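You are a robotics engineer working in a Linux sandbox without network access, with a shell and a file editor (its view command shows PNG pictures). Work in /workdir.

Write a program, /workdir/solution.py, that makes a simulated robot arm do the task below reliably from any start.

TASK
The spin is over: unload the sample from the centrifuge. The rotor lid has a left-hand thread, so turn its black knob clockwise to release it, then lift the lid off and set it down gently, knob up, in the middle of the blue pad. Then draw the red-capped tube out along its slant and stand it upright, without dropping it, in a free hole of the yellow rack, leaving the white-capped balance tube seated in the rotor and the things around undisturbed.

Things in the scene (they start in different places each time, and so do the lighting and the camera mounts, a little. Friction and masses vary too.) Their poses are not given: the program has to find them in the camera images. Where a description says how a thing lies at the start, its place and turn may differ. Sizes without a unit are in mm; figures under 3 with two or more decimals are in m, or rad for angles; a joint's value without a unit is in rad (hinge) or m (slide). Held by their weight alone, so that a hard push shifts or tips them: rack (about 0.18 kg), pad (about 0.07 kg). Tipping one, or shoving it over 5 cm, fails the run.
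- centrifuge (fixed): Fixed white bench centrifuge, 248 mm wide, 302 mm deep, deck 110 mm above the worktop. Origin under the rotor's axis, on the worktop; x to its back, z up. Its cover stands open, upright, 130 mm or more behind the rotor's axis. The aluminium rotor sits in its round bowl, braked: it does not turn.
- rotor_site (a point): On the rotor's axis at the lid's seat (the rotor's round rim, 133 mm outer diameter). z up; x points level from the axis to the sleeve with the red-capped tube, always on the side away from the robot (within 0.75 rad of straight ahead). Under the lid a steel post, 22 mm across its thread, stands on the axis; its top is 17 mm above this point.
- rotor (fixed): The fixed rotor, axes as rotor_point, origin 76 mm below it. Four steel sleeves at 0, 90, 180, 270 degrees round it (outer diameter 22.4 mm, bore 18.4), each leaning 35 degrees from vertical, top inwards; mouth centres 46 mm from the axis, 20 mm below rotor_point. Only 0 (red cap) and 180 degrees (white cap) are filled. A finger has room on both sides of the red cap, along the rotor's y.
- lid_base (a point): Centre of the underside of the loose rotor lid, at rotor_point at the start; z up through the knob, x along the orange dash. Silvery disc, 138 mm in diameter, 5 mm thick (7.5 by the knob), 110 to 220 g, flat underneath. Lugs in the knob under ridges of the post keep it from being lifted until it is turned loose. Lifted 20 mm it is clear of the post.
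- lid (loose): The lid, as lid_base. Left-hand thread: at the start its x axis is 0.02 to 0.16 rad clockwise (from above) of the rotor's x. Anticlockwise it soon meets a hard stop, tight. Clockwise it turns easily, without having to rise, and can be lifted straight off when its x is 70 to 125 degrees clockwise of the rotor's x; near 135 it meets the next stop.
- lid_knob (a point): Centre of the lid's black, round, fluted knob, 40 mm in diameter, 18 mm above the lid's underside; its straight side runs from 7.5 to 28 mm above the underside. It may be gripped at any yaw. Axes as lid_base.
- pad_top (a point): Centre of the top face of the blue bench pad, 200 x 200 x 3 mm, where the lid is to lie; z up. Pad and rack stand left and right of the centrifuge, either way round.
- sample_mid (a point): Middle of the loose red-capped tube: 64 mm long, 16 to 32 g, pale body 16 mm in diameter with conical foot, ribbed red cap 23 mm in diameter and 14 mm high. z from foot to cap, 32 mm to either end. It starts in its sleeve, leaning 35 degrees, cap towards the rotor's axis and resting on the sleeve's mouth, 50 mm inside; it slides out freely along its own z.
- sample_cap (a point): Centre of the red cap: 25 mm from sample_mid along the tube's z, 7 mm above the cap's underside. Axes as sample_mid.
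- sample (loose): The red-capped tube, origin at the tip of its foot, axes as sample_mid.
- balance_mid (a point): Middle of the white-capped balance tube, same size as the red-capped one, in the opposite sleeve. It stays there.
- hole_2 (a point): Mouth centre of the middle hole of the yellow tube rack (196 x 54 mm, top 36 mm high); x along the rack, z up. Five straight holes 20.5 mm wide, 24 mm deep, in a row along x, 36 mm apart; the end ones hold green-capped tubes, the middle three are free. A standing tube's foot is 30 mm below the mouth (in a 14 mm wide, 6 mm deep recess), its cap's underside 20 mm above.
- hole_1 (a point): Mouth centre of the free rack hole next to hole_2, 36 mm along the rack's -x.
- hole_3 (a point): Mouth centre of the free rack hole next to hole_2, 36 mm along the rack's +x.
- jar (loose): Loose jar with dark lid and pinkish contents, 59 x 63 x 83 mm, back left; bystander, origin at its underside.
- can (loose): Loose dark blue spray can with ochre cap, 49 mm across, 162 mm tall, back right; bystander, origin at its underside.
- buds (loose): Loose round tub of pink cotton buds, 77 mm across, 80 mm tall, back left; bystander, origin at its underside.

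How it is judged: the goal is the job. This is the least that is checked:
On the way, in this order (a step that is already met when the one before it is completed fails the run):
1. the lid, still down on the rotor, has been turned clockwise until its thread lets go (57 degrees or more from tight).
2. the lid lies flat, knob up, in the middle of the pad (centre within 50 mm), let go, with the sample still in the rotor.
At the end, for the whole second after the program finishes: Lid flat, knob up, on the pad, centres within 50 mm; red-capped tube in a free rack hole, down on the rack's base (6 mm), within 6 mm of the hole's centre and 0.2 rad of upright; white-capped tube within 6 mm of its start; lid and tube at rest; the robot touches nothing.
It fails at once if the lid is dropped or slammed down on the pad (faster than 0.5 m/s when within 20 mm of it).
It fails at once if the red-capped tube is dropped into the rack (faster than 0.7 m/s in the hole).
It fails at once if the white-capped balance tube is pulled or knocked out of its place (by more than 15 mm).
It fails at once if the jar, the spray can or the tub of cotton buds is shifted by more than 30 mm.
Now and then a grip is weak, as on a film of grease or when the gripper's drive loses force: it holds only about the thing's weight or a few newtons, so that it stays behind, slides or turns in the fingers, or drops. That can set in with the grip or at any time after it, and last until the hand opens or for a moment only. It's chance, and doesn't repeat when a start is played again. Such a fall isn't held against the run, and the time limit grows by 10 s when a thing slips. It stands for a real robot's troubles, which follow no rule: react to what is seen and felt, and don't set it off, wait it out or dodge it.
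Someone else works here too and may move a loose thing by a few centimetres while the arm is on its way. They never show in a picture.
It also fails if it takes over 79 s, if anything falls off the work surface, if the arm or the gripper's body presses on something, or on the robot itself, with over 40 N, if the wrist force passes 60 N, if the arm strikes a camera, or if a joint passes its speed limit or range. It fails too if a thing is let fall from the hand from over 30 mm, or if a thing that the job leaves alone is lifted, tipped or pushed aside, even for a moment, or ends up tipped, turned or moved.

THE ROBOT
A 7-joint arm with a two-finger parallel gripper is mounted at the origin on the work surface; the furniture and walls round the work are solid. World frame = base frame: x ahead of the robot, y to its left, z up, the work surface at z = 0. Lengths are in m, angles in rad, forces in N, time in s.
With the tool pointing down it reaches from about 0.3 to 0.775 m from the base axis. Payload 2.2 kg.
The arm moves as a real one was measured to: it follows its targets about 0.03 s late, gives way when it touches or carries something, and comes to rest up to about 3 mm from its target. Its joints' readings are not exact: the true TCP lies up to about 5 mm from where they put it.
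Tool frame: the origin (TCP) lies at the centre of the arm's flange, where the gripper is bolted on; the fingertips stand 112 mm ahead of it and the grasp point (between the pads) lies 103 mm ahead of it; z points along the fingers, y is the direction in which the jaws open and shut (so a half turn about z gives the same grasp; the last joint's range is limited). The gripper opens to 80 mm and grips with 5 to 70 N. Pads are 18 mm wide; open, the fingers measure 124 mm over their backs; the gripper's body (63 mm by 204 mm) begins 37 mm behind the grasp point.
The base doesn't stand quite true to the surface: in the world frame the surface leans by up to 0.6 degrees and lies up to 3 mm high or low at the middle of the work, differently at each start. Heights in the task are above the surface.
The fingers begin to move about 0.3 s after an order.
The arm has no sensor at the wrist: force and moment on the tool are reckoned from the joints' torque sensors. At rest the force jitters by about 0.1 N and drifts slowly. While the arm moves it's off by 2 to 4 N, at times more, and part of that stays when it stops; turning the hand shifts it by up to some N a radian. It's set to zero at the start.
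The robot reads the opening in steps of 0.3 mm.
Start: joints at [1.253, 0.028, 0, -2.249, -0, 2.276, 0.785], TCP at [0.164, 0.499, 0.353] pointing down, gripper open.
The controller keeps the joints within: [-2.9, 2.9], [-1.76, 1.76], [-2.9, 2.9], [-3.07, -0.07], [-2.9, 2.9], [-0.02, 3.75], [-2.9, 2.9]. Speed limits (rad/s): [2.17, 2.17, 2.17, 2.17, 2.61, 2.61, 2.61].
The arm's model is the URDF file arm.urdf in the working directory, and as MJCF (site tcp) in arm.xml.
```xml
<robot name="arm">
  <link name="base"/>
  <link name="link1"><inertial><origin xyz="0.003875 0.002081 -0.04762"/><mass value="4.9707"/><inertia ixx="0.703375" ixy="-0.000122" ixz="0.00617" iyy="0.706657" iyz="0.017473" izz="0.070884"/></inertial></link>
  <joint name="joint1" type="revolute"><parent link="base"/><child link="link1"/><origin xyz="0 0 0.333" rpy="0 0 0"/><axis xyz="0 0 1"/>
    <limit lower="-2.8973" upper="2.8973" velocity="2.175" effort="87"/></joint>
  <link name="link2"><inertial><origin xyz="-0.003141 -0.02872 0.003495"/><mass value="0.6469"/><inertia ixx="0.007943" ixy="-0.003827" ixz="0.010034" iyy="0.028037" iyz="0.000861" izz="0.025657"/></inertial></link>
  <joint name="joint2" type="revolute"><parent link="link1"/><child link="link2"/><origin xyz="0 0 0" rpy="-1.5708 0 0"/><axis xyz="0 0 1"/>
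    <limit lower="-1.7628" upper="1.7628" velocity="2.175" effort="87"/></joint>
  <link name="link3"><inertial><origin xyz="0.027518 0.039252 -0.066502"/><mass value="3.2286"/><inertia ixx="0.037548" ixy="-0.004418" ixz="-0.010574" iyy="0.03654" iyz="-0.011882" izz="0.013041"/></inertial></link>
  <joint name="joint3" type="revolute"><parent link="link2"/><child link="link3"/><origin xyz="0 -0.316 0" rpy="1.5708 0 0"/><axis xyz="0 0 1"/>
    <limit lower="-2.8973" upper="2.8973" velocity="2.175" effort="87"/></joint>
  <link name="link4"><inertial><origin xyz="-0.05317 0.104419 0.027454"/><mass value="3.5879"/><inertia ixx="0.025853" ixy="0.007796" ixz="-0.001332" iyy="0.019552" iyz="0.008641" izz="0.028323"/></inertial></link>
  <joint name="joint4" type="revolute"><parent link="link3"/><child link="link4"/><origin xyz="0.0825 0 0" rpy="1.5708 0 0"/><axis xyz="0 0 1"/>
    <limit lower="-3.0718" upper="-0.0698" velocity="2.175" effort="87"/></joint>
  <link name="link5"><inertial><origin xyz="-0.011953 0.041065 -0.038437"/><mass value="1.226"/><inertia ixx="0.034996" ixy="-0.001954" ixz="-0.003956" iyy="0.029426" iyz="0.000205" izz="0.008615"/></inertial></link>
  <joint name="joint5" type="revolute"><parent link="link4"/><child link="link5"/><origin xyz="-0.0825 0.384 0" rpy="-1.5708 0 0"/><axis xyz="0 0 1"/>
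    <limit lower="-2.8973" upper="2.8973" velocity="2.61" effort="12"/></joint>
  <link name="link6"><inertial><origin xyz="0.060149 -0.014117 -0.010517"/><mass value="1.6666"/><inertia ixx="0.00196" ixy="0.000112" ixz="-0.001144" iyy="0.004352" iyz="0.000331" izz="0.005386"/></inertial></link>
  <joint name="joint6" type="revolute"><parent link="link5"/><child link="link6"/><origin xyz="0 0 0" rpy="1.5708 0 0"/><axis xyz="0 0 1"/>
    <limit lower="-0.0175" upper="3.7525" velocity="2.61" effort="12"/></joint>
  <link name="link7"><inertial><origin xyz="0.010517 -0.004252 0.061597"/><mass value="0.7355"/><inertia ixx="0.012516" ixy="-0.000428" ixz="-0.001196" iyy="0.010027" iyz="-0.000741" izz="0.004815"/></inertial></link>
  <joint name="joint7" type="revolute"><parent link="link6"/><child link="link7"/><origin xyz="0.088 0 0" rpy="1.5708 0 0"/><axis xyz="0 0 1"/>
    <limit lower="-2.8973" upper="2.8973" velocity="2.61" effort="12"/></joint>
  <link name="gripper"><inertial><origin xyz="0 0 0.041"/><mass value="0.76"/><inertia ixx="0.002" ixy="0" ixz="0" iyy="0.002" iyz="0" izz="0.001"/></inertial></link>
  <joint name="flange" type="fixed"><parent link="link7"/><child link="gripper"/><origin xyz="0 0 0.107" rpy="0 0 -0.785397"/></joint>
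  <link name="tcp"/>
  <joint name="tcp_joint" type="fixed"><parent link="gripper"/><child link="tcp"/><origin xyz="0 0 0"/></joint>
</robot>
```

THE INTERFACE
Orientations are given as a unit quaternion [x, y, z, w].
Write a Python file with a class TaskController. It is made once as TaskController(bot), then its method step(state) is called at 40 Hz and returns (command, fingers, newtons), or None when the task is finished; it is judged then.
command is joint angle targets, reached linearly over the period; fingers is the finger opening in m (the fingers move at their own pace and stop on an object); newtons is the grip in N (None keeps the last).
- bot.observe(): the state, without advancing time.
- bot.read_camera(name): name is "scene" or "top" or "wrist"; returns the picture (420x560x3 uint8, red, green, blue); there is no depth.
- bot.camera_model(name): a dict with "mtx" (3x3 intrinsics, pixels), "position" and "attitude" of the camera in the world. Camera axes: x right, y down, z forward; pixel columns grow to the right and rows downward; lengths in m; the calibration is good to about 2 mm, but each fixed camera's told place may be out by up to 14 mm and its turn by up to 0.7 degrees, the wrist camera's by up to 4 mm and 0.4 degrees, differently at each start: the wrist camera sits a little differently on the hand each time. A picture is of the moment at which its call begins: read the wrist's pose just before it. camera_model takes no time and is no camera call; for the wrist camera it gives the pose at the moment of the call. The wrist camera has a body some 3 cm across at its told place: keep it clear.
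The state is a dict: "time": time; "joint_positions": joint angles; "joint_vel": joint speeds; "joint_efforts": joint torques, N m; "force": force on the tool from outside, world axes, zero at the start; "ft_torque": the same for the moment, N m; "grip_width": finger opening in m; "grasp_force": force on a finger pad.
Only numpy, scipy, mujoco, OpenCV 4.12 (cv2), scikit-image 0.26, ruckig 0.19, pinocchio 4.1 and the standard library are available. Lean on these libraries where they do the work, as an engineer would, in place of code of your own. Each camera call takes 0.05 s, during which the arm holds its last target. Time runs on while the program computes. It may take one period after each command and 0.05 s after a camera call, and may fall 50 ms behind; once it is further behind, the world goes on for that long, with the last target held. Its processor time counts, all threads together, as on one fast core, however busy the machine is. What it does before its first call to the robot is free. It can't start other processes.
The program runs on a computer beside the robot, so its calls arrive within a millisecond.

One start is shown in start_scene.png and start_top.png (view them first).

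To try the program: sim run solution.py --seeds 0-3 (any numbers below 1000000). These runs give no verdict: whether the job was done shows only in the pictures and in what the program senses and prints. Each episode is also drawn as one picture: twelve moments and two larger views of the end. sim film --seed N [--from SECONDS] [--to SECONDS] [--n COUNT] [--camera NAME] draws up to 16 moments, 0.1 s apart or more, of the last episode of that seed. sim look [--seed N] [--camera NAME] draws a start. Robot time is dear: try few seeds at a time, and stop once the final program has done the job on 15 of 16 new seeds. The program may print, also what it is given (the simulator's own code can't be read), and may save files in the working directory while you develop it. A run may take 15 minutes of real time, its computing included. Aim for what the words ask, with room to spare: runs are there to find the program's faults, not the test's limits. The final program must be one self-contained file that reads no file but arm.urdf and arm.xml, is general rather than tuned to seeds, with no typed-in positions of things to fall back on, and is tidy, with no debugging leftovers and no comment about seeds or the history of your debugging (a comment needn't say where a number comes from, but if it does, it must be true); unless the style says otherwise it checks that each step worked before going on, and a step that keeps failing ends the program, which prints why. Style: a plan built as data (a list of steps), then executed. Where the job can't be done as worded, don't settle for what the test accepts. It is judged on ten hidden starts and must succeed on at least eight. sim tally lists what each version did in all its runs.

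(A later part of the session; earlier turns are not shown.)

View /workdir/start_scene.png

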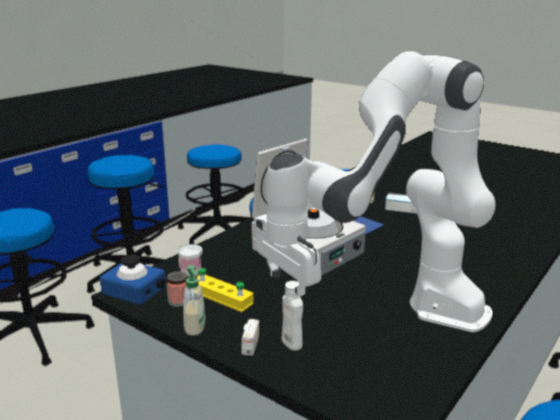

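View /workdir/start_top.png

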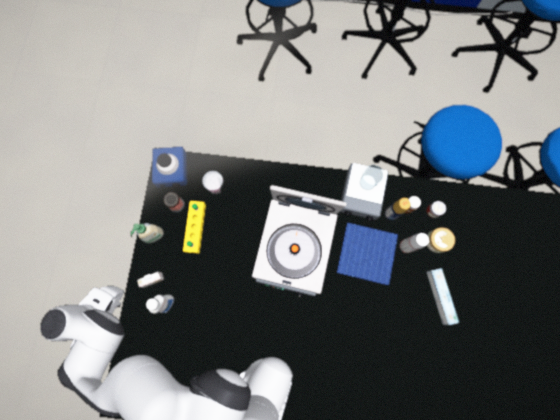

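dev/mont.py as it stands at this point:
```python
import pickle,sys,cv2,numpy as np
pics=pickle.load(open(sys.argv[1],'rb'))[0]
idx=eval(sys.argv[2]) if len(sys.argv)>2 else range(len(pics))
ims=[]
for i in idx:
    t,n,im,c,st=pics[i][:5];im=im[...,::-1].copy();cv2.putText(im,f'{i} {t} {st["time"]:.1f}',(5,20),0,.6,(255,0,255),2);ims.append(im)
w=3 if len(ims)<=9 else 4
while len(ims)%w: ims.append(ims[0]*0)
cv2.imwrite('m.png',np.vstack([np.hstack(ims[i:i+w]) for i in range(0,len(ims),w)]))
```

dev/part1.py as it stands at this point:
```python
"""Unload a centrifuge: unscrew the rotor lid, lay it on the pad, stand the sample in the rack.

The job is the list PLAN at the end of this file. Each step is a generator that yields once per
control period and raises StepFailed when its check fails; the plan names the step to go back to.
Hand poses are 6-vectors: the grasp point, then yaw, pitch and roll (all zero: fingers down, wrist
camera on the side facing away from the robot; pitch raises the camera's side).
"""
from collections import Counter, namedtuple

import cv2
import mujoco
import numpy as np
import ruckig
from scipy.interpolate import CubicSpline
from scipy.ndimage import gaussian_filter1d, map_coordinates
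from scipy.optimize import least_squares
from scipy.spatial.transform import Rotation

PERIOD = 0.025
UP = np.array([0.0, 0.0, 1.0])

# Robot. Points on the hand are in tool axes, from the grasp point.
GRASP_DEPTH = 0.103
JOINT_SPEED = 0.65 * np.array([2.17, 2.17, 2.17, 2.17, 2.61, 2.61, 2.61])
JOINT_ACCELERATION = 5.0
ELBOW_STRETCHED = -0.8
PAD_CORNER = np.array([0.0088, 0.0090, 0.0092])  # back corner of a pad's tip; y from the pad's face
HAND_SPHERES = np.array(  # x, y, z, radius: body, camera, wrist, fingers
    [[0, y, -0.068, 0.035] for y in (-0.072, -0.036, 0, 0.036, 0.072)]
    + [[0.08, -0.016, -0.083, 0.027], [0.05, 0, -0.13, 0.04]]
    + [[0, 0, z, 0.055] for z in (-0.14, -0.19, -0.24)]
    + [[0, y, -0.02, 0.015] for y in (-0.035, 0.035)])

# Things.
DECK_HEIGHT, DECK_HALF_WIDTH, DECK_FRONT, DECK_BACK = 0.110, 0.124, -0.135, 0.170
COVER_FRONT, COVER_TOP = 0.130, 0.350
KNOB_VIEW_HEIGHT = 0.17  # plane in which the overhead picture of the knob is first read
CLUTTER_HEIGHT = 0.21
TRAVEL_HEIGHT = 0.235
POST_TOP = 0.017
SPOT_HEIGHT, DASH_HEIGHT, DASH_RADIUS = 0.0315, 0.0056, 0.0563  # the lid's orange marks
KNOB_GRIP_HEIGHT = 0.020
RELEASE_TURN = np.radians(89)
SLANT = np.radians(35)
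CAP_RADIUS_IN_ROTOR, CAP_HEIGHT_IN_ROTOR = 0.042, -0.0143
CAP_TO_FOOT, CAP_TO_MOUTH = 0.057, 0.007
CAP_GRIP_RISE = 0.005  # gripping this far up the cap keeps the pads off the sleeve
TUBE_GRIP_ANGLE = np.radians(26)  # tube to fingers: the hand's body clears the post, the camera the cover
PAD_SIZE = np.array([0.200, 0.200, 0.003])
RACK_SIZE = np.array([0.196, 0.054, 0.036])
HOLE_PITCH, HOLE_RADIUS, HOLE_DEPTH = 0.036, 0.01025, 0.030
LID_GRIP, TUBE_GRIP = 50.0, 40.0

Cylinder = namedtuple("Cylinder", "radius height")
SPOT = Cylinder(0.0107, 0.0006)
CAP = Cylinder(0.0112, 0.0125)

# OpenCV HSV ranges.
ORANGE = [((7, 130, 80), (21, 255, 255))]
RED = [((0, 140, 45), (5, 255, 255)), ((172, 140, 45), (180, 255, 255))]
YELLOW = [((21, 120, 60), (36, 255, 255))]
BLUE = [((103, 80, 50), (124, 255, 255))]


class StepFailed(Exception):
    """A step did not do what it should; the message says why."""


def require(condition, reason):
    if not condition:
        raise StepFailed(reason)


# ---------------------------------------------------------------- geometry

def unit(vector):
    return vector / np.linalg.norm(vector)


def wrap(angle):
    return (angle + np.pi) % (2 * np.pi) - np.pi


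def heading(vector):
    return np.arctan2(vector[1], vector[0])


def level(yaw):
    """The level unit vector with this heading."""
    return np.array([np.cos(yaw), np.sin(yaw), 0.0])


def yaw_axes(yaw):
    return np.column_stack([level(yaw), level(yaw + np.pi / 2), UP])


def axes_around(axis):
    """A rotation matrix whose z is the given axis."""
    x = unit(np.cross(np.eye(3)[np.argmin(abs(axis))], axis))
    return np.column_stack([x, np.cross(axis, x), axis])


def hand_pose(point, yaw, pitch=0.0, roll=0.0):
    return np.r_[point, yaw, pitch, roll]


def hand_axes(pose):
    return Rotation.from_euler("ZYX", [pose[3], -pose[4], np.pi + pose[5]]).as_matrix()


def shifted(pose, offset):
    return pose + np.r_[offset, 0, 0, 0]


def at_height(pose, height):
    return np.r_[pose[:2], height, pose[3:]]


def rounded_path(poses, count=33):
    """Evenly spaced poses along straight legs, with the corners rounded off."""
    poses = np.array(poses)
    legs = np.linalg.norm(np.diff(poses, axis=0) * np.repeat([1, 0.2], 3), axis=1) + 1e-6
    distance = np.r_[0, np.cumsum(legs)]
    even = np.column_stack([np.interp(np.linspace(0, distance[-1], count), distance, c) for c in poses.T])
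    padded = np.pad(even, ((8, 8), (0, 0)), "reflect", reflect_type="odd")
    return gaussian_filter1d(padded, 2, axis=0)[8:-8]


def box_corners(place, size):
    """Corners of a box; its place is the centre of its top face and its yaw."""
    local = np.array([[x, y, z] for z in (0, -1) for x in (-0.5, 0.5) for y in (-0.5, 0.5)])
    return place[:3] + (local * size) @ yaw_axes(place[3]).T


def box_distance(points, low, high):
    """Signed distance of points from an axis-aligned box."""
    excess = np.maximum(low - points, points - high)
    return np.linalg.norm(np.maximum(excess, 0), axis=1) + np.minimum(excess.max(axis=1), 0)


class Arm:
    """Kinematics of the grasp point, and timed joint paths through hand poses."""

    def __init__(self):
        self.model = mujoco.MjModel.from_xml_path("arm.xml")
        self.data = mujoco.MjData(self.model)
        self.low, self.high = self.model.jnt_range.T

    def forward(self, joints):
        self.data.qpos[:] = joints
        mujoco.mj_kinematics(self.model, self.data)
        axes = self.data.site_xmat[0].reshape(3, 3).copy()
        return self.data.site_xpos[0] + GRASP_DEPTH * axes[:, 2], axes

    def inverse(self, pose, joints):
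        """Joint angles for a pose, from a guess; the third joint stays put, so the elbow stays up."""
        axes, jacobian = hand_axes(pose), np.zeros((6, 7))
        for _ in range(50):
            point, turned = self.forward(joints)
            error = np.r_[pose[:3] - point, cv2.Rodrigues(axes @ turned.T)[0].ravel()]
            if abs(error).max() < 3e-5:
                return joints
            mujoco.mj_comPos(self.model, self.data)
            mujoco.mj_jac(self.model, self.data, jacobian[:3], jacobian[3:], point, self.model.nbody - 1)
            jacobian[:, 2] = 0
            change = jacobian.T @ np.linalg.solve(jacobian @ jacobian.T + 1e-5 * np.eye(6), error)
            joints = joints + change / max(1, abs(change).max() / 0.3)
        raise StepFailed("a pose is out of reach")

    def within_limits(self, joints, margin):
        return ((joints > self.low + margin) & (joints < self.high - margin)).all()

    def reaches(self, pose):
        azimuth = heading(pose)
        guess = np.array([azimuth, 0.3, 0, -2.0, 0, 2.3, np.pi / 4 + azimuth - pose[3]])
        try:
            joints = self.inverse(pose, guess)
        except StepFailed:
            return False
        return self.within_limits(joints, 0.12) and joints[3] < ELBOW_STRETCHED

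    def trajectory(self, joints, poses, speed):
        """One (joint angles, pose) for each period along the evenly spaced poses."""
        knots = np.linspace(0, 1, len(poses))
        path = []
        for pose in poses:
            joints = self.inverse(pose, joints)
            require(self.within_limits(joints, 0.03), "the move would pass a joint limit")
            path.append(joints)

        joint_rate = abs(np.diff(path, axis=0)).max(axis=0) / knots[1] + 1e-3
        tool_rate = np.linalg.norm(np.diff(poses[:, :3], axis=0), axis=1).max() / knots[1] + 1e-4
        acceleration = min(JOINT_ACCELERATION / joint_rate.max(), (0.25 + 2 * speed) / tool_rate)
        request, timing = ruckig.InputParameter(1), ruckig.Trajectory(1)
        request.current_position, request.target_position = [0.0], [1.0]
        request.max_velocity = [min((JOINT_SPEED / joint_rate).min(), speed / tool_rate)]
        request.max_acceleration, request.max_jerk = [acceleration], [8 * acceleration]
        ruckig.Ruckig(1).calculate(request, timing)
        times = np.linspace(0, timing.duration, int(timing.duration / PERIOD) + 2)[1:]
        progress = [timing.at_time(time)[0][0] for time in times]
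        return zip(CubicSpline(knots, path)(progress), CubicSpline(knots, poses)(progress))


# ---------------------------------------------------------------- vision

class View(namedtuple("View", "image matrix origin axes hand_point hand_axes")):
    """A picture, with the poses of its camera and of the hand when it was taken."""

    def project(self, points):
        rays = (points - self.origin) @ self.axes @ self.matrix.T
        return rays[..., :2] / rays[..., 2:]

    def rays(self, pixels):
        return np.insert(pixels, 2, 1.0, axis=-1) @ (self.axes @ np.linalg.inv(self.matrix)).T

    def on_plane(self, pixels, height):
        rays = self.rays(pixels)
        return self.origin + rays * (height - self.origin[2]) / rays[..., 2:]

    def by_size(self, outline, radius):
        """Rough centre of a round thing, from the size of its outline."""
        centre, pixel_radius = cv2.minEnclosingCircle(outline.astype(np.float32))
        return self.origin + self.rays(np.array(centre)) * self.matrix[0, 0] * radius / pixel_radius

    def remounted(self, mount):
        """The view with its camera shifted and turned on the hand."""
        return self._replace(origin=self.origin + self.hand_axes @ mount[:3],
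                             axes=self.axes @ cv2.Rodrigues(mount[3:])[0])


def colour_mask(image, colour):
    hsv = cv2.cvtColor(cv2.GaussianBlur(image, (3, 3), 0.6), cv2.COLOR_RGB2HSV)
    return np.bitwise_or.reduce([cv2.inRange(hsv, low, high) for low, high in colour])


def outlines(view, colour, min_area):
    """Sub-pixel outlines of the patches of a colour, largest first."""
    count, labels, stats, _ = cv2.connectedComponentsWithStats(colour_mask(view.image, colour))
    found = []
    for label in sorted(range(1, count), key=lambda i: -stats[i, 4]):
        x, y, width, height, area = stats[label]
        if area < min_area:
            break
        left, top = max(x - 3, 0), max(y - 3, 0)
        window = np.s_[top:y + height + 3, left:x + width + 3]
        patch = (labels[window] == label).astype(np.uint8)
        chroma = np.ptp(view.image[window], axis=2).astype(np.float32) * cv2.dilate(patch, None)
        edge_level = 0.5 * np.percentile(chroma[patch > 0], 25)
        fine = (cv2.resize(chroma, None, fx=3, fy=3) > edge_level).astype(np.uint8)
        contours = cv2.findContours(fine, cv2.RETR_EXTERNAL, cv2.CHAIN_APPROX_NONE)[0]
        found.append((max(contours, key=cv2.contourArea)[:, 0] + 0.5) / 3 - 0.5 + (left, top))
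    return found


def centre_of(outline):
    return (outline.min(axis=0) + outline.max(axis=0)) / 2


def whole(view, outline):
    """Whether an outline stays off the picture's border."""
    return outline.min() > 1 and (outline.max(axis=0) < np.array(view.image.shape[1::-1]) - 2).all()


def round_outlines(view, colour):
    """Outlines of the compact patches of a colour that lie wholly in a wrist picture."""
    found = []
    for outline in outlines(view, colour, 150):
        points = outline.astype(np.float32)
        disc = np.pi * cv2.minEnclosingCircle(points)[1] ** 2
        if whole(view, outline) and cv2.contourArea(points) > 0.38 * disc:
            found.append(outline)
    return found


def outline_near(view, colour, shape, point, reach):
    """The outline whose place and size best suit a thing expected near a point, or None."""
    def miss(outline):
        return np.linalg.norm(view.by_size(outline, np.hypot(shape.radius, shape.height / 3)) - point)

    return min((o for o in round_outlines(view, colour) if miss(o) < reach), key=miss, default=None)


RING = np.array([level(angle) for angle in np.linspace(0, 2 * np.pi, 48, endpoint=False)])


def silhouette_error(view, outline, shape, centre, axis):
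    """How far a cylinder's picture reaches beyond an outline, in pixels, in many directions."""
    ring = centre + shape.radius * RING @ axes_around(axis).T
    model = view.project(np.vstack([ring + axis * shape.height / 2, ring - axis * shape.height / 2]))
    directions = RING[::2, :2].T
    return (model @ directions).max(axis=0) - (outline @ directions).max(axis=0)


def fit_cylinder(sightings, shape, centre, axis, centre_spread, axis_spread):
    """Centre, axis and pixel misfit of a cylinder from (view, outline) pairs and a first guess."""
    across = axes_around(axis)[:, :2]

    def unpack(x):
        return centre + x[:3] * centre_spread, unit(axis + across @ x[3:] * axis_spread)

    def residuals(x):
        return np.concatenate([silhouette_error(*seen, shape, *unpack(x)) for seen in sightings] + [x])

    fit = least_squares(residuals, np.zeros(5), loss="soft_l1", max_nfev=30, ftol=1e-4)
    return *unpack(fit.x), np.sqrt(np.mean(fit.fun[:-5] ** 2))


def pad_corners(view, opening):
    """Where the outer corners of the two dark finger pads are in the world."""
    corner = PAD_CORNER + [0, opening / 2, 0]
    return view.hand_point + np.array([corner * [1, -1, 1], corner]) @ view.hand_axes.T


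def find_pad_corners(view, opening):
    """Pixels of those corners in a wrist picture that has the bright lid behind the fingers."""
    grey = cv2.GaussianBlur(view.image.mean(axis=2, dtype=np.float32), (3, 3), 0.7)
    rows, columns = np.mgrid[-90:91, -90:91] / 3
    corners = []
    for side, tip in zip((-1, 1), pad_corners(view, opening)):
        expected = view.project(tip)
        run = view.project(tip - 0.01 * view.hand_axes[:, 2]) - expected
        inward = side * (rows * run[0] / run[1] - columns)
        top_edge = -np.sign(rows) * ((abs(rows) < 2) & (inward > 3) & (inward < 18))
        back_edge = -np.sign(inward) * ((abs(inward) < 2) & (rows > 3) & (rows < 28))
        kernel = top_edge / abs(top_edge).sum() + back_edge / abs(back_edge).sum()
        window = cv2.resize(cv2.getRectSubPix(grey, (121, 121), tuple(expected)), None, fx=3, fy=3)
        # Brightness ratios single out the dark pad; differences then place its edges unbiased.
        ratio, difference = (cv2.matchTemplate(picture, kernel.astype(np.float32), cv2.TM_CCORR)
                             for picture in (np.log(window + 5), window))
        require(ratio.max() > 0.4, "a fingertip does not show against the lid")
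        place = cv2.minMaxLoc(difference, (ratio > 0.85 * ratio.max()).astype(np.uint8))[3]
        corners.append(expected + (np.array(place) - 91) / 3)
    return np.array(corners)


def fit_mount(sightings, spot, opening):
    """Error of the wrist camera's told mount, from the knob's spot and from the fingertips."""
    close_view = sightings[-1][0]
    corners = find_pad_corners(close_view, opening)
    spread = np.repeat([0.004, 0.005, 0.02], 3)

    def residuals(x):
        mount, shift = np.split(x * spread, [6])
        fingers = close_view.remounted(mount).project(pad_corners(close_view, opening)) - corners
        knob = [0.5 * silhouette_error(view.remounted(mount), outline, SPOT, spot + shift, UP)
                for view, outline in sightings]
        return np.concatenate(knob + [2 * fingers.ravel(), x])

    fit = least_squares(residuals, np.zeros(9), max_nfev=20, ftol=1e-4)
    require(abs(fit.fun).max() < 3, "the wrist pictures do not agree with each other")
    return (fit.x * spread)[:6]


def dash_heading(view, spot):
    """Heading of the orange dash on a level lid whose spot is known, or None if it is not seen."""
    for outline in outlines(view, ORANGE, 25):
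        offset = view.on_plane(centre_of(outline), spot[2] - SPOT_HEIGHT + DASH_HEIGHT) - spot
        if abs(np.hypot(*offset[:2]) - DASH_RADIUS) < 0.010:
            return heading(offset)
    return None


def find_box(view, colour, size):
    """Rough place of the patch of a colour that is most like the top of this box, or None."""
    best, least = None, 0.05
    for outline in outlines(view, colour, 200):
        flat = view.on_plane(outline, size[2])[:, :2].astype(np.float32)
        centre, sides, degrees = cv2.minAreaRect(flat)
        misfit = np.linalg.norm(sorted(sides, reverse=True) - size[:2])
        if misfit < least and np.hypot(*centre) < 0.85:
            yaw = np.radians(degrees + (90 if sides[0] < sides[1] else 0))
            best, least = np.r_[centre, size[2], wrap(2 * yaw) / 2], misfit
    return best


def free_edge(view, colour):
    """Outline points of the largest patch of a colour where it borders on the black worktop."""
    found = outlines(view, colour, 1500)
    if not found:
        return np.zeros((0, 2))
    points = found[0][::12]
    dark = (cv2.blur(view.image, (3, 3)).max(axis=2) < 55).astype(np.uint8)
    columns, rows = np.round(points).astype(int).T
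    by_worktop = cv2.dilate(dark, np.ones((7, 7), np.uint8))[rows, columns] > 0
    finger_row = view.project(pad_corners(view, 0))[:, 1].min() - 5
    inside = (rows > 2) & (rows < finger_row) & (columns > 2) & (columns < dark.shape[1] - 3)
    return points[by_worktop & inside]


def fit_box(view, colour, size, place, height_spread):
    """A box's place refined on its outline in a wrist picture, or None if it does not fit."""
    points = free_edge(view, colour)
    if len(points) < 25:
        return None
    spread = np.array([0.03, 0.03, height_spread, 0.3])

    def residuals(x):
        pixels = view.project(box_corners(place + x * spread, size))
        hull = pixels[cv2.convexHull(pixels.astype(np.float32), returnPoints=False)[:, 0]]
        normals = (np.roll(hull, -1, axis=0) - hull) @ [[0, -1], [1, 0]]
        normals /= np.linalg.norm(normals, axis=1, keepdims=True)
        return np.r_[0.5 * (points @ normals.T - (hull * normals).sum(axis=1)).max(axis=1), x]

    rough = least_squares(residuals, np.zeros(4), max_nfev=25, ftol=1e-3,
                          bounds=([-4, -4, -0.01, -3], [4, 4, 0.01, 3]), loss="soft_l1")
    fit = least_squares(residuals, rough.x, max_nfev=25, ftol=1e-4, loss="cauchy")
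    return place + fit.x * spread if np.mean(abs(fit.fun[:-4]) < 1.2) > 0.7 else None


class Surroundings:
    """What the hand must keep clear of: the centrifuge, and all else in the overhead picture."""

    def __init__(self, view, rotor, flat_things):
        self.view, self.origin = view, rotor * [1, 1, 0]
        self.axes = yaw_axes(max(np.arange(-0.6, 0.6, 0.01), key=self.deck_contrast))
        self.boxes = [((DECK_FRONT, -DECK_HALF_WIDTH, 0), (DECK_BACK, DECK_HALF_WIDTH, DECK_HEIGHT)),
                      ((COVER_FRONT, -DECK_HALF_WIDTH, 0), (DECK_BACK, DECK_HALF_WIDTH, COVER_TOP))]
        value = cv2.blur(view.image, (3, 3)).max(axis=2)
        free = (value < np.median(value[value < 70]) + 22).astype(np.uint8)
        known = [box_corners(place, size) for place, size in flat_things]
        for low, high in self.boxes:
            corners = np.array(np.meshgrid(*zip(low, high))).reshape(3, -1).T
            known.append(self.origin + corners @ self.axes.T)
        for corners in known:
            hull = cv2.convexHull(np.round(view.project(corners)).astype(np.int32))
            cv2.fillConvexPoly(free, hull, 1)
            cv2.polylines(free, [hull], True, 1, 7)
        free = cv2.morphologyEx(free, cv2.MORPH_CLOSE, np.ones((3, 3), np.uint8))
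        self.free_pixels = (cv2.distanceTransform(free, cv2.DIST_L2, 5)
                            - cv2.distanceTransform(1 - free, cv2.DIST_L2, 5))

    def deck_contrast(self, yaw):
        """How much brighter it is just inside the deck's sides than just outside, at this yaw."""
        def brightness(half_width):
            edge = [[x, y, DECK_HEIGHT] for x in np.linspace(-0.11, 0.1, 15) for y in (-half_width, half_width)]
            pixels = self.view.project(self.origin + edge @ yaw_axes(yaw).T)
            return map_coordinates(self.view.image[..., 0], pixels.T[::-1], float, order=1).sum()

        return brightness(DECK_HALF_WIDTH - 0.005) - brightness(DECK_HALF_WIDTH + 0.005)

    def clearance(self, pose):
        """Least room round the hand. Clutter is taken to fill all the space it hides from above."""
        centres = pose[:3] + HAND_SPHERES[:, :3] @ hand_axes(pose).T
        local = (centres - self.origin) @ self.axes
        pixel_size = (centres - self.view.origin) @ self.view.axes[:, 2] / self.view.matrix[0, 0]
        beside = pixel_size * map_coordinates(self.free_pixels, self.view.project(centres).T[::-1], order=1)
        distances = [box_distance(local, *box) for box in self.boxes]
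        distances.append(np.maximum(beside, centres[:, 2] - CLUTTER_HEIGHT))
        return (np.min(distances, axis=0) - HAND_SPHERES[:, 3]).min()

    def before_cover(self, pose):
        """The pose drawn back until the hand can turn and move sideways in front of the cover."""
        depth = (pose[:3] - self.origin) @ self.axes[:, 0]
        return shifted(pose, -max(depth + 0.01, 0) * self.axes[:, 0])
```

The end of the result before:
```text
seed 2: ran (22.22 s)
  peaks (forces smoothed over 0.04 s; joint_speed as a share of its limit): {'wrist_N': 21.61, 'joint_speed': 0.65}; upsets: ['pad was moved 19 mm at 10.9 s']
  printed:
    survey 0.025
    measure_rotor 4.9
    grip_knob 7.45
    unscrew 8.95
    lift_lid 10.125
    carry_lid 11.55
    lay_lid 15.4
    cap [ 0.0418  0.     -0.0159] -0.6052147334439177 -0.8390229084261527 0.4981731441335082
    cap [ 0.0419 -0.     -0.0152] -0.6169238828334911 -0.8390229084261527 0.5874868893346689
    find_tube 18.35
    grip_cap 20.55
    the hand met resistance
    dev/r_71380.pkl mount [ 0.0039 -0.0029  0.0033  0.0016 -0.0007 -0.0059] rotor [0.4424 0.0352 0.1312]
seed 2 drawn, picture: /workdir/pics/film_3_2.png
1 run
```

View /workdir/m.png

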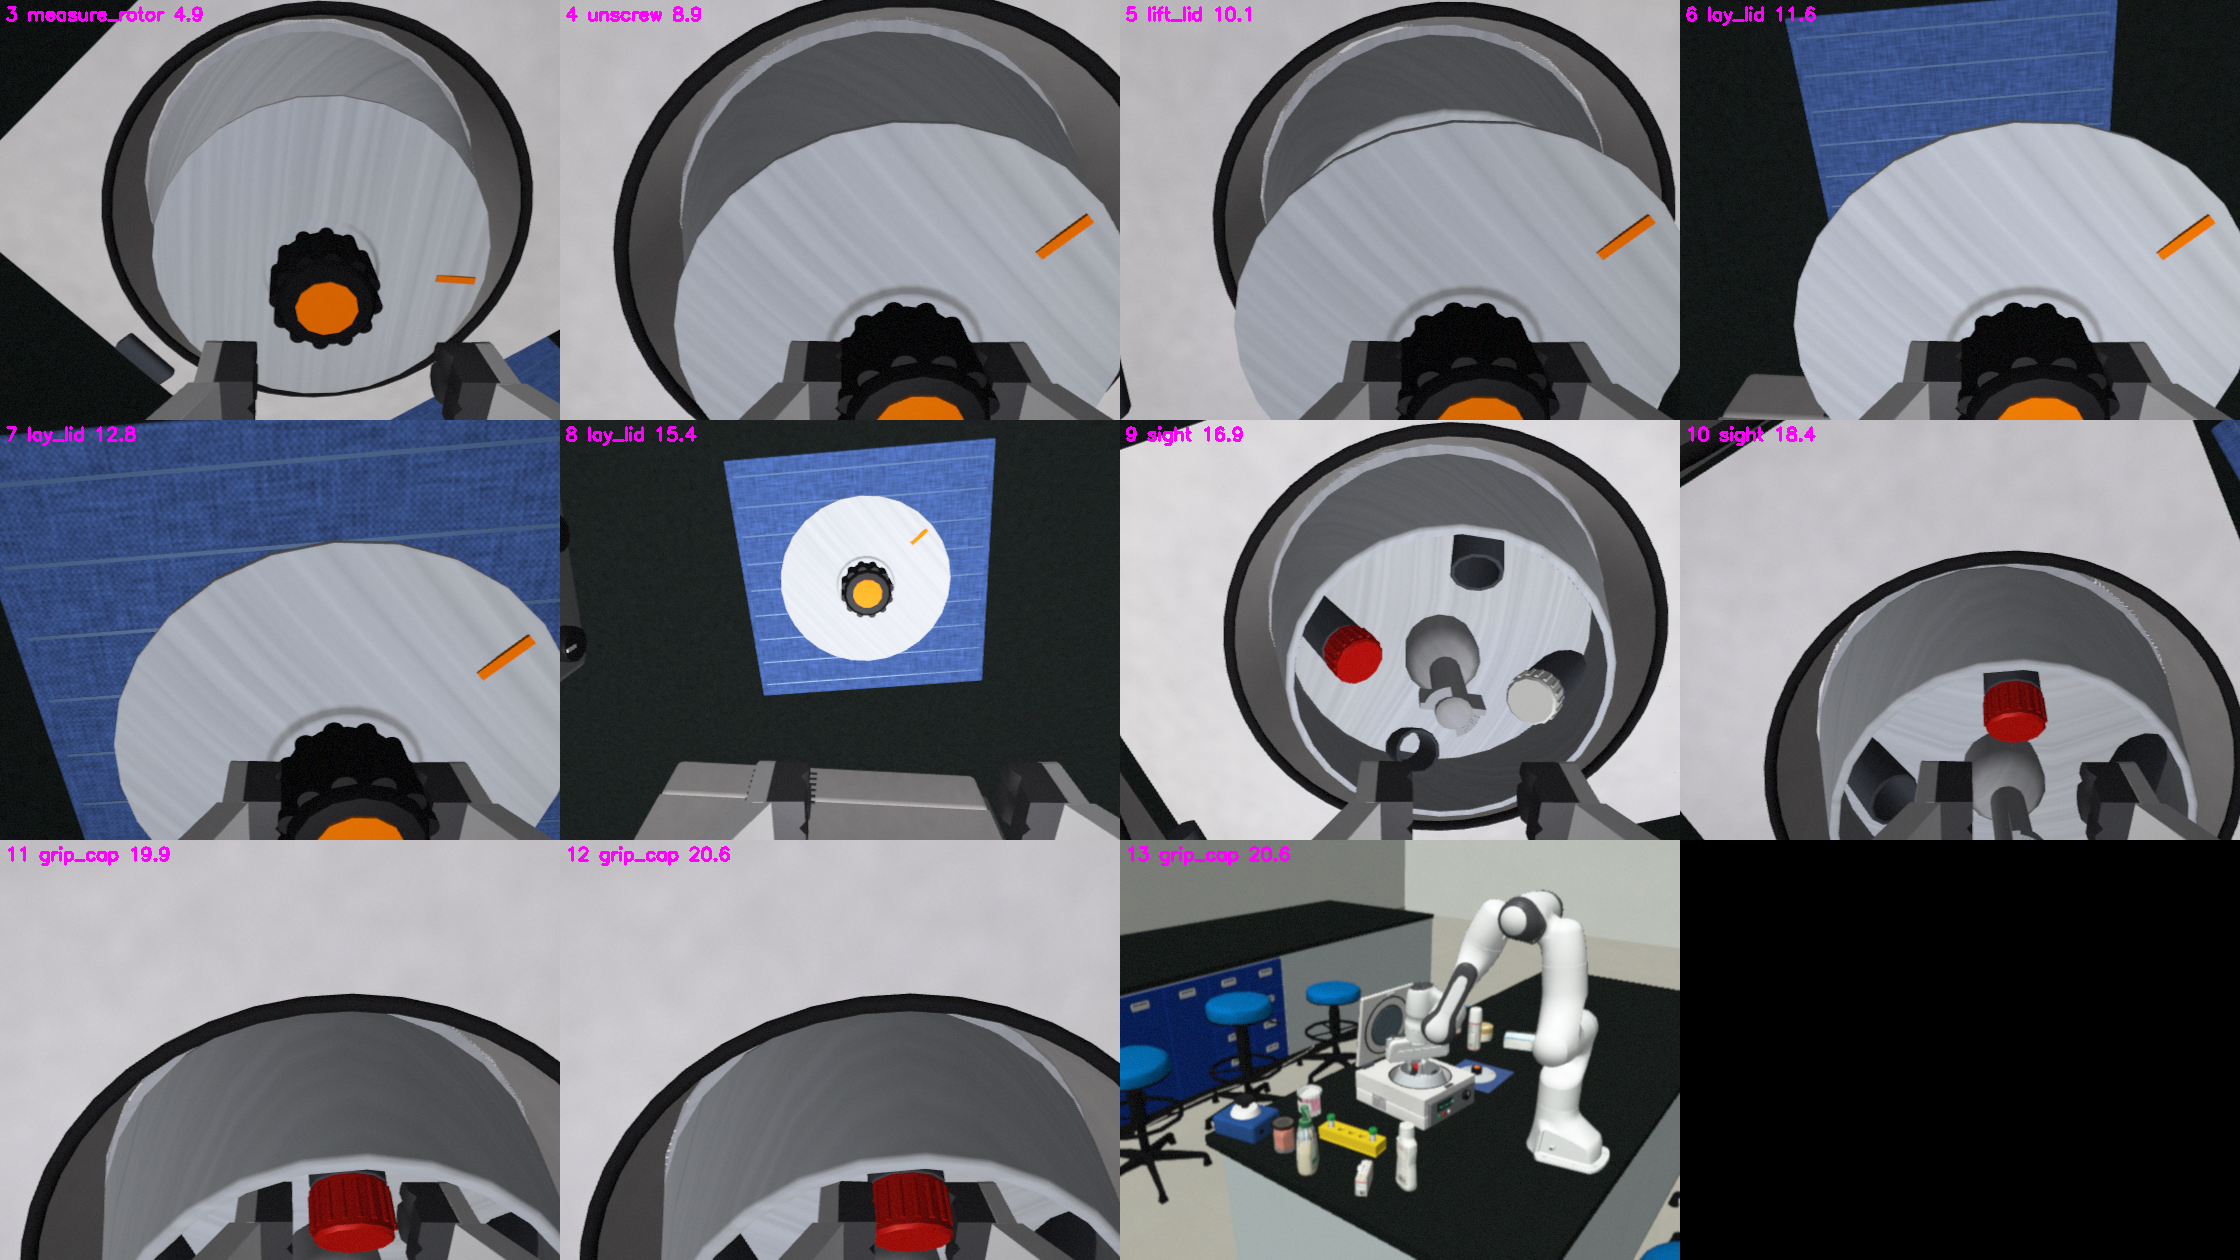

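```bash
cd /workdir; cat > dev/tr.py <<'E'
import sys,pickle;sys.path.insert(0,'dev')
from part1 import *
np.set_printoptions(precision=1,suppress=True,linewidth=150)
P,L,J=pickle.load(open(sys.argv[1],'rb'));arm=Arm()
for st,pose in L[::int(sys.argv[4]) if len(sys.argv)>4 else 1]:
    if float(sys.argv[2])<st['time']<float(sys.argv[3]):
        A=yaw_axes(pose[3]);p,R=arm.forward(st['joint_positions'])
        print('%.2f'%st['time'],(p-J['rotor'])@A*1e3,(p-pose[:3])@A*1e3,'%.3f'%pose[4],'F',st['force']@A,'M',st['ft_torque']@A*10,'%.1f %.1f'%(st['grip_width']*1e3,st['grasp_force']))
E
python3 dev/tr.py dev/r_71380.pkl 18.6 20.6 4;python3 dev/tr.py dev/r_71380.pkl 20.6 23
```

```text
18.65 [34.3  0.2 30.6] [-0.6  0.2  0.5] 0.157 F [-1.3 -0.6  0.9] M [ 0.3  1.7 -0.8] 31.9 0.0
18.75 [34.4  0.1 30.3] [-0.6  0.1  1.2] 0.157 F [-1.4 -0.8  0.6] M [ 0.3  1.6 -1.1] 31.9 0.0
18.85 [34.5  0.1 28.8] [-1.   0.1  4. ] 0.157 F [-0.9 -0.3  1.3] M [ 0.2  1.9 -0.8] 31.9 0.0
18.95 [34.7 -0.1 23.5] [-1.4 -0.1  5.3] 0.157 F [-1.5 -1.2  0.4] M [ 1.1  1.5 -0.8] 31.9 0.0
19.05 [35.2 -0.5 14.9] [-1.6 -0.5  3.7] 0.157 F [-0.7 -2.4 -0.6] M [ 1.6  1.9 -0.1] 31.9 0.0
19.15 [36.  -0.4  7.3] [-1.5 -0.4  3. ] 0.157 F [-1.1 -0.5 -0. ] M [ 0.6  1.7 -0.9] 31.9 0.0
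19.25 [36.8 -0.3  1.1] [-1.4 -0.3  3.7] 0.157 F [-0.8 -1.5  0.9] M [ 0.5  1.8 -0.5] 31.9 0.0
19.35 [37.4 -0.3 -5.4] [-1.4 -0.3  3. ] 0.157 F [-0.  -1.6 -0. ] M [1.1 2.  0.2] 31.9 0.0
19.45 [ 38.   -0.3 -11. ] [-1.  -0.3 -0.1] 0.157 F [-0.6 -0.5 -1.3] M [ 1.2  1.9 -0.4] 31.9 0.0
19.55 [ 38.6  -0.2 -12.4] [-0.4 -0.2 -1.3] 0.157 F [-1.5 -2.  -0.5] M [ 0.9  1.7 -0.9] 31.9 0.0
19.65 [ 39.2   0.3 -11.9] [ 0.1  0.3 -0.8] 0.157 F [-1.9 -1.6  0.3] M [ 1.2  1.1 -1.2] 31.9 0.0
19.75 [ 39.2   0.3 -11.8] [ 0.2  0.3 -0.7] 0.157 F [-1.5 -1.8 -0.1] M [ 1.3  1.5 -0.8] 31.9 0.0
19.85 [ 39.2   0.2 -11.5] [ 0.2  0.2 -0.4] 0.157 F [-1.6 -2.  -0.3] M [ 1.5  1.4 -1. ] 31.9 0.0
20.00 [ 39.2   0.  -10.9] [0.2 0.  0.2] 0.157 F [-1.2 -0.8 -1. ] M [ 1.7  1.4 -0.9] 31.9 0.0
20.10 [ 39.2   0.  -10.9] [0.2 0.  0.2] 0.157 F [-1.3 -1.1 -1.3] M [ 1.8  1.3 -0.9] 31.9 0.0
20.20 [ 39.2   0.  -10.9] [0.2 0.  0.2] 0.157 F [-1.3 -1.2 -1.2] M [ 2.   1.4 -0.9] 31.9 0.0
20.30 [ 39.2   0.  -10.9] [0.2 0.  0.2] 0.157 F [-1.4 -1.2 -1.2] M [ 1.7  1.4 -1. ] 29.8 0.0
20.40 [ 39.2   0.  -10.9] [0.2 0.  0.2] 0.157 F [-0.8 -6.8  1. ] M [-12.7  -0.8  -3.2] 21.2 6.0
20.50 [ 39.2  -0.3 -10.9] [ 0.2 -0.3  0.2] 0.157 F [-0.1 -0.4 -2.6] M [3.8 0.7 0.1] 20.7 40.0
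20.68 [ 39.2  -0.3 -10.9] [ 0.2 -0.3  0.2] 0.157 F [ 0.1 -0.8 -2.9] M [ 3.   0.  -0.2] 20.7 40.0
20.70 [ 39.2  -0.3 -10.9] [ 0.3 -0.3  0.1] 0.157 F [ 0.2 -0.8 -2.8] M [ 2.8  0.1 -0.2] 20.7 40.0
20.73 [ 39.2  -0.3 -10.9] [ 0.4 -0.3 -0.1] 0.157 F [ 0.2 -0.7 -2.9] M [ 3.   0.3 -0.1] 20.7 40.0
20.75 [ 39.2  -0.3 -10.9] [ 0.7 -0.3 -0.5] 0.157 F [ 0.1 -0.8 -2.9] M [ 3.  -0.  -0.1] 20.7 40.0
20.77 [ 39.2  -0.3 -10.9] [ 1.  -0.3 -1. ] 0.157 F [ 0.1 -0.8 -2.8] M [ 2.9  0.1 -0.2] 20.7 40.0
20.80 [ 39.2  -0.3 -10.8] [ 1.5 -0.3 -1.7] 0.157 F [ 0.3 -0.8 -3.4] M [3.3 0.3 0.1] 20.7 40.0
20.82 [ 39.2  -0.3 -10.8] [ 2.1 -0.3 -2.4] 0.157 F [ 1.2 -0.6 -5.2] M [ 3.8 -1.2  0. ] 20.7 39.9
20.85 [ 39.1  -0.2 -10.7] [ 2.6 -0.2 -3.3] 0.157 F [ 3.2  0.1 -8.1] M [ 5.4 -4.3  0.2] 20.7 39.9
20.88 [ 39.1  -0.2 -10.6] [ 3.3 -0.2 -4.1] 0.156 F [  5.4   1.  -11.3] M [ 7.3 -7.5  0.6] 20.7 39.9
20.90 [ 39.   -0.2 -10.5] [ 3.9 -0.2 -5. ] 0.156 F [  7.3   1.4 -13.9] M [  8.2 -10.7   0.8] 20.7 39.8
20.93 [ 39.   -0.2 -10.4] [ 3.8 -0.2 -4.9] 0.156 F [  8.6   2.6 -16.5] M [  9.7 -13.4   0.8] 20.7 39.8
```

```bash
cd /workdir; sed -i 's/CAP_GRIP_RISE = 0.005/CAP_GRIP_RISE = 0.008/; s/= 50.0, 40.0/= 50.0, 25.0/; s/(0.25 + 2 \* speed)/(0.05 + 2.5 * speed)/; s/ORANGE = .*/ORANGE = [((7, 130, 80), (26, 255, 255))]/' dev/part1.py
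cat dev/part1.py dev/part2.py dev/hook.py > dev/t.py; sim run dev/t.py --seeds 3; f=$(ls -t dev/r_*.pkl|head -1); python3 dev/mont.py $f 'range(9,len(pics))'; python3 dev/tr.py $f 19 35 4
```

View /workdir/m.png

```text
seed 3: ran (6.22 s)
  peaks (forces smoothed over 0.04 s; joint_speed as a share of its limit): {'wrist_N': 2.1, 'joint_speed': 0.65}; upsets: ['pad was moved 25 mm at 1.3 s']
  printed:
    survey 0.025
    the wrist pictures do not agree with each other
    dev/r_29335.pkl mount [0. 0. 0. 0. 0. 0.] rotor None
seed 3 drawn, picture: /workdir/pics/film_4_3.png
1 run
Traceback (most recent call last):
  File "/workdir/dev/mont.py", line 9, in <module>
    cv2.imwrite('m.png',np.vstack([np.hstack(ims[i:i+w]) for i in range(0,len(ims),w)]))
                        ~~~~~~~~~^^^^^^^^^^^^^^^^^^^^^^^^^^^^^^^^^^^^^^^^^^^^^^^^^^^^^^
ValueError: need at least one array to concatenate
```

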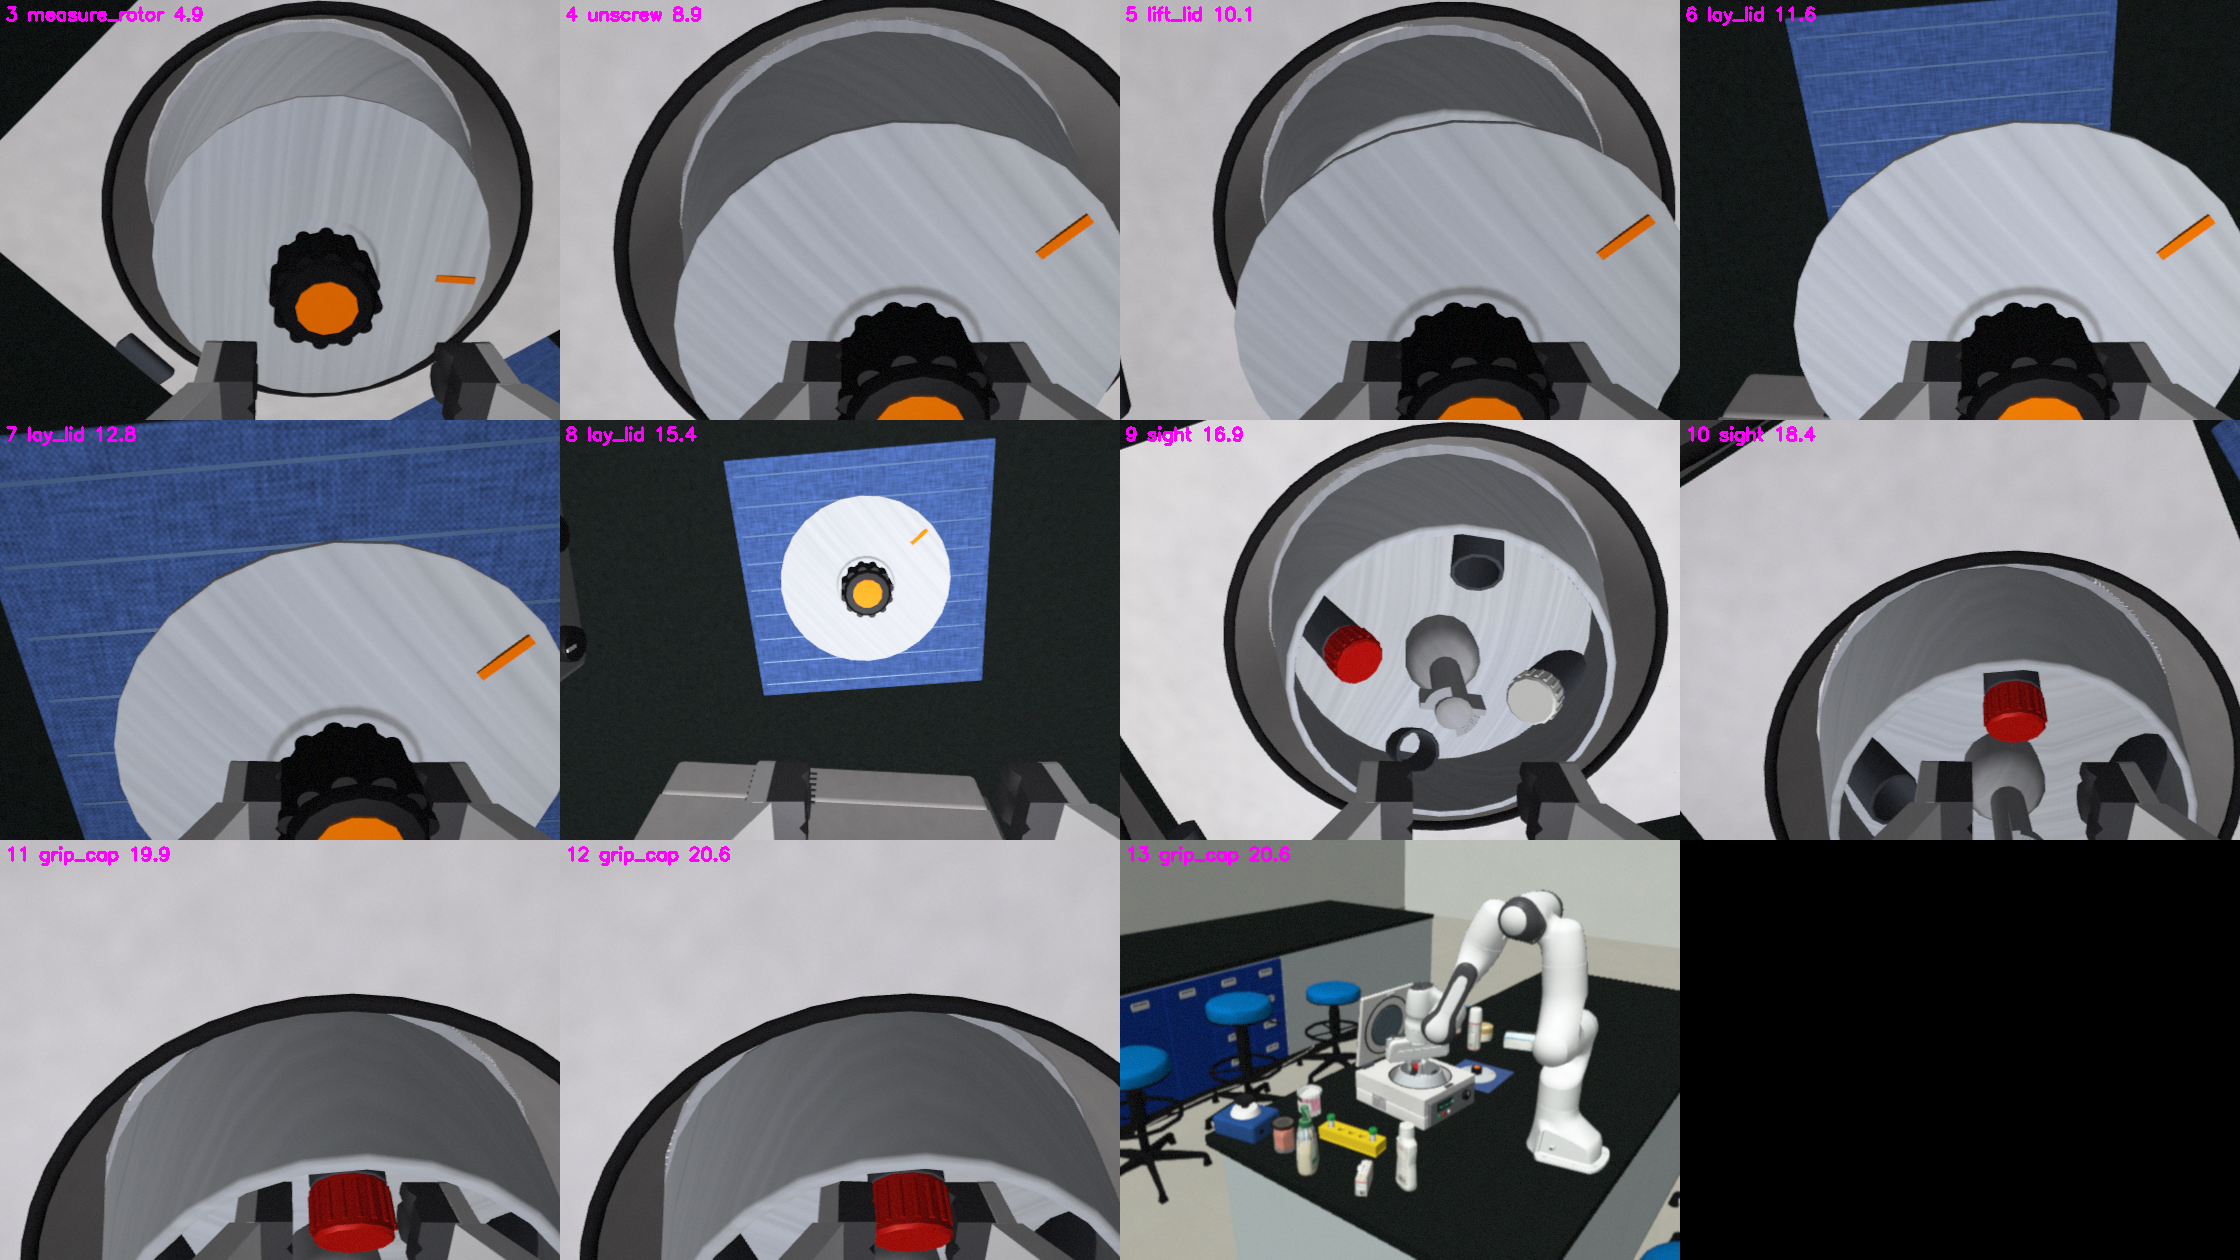

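```bash
cd /workdir; cat > dev/a5.py <<'E'
import sys,pickle,glob;sys.path.insert(0,'dev')
import part1
from part1 import *
np.set_printoptions(precision=4,suppress=True,linewidth=150)
ls=part1.least_squares
def L(*a,**k):
    r=ls(*a,**k);print(abs(r.fun[:72]).reshape(3,-1).max(1).round(2),r.fun[72:].round(2));return r
part1.least_squares=L;o=[]
for f in sys.argv[1:]:
    P,_,J=pickle.load(open(f,'rb'));V=[View(p[2],*p[3]) for p in P][1:4]
    v=V[-1];print(f,(v.origin-v.hand_point)@v.hand_axes,v.matrix.ravel()[[0,2,5]],P[3][4]['grip_width'],[abs(p[4]['joint_vel']).max().round(3) for p in P[1:4]])
    im=cv2.resize(v.image[...,::-1],None,fx=2,fy=2)
    try:
        for c in find_pad_corners(v,.052):cv2.circle(im,tuple((c*2+.5).round().astype(int)),2,(0,255,0),-1)
        S=[(v,round_outlines(v,ORANGE)[0]) for v in V]
        print(fit_mount(S,v.on_plane(centre_of(S[-1][1]),.17),.052))
    except StepFailed as e:print(e)
    o.append(im[560:,200:])
cv2.imwrite('m.png',np.vstack(o))
E
python3 dev/a5.py dev/r_*.pkl
```

View /workdir/m.png

```text
dev/r_29335.pkl [ 0.0796 -0.0157 -0.0831] [396.1805 281.956  209.3877] 0.052020000000000004 [np.float64(0.005), np.float64(0.004), np.float64(0.077)]
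[2.12 1.36 1.55] [-0.27 -0.5   3.12 -1.33  2.46  0.26 -0.22 -5.44 -3.03  1.08 -0.06 -0.03 -0.39]
the wrist pictures do not agree with each other
dev/r_71380.pkl [ 0.0796 -0.0157 -0.0831] [396.1805 281.956  209.3877] 0.052020000000000004 [np.float64(0.005), np.float64(0.002), np.float64(0.075)]
[0.34 0.3  0.43] [-0.21  0.43 -0.06 -0.48  0.97 -0.72  0.81  0.31 -0.14 -1.18 -0.04  0.12 -0.37]
[ 0.0039 -0.0029  0.0033  0.0016 -0.0007 -0.0059]
```

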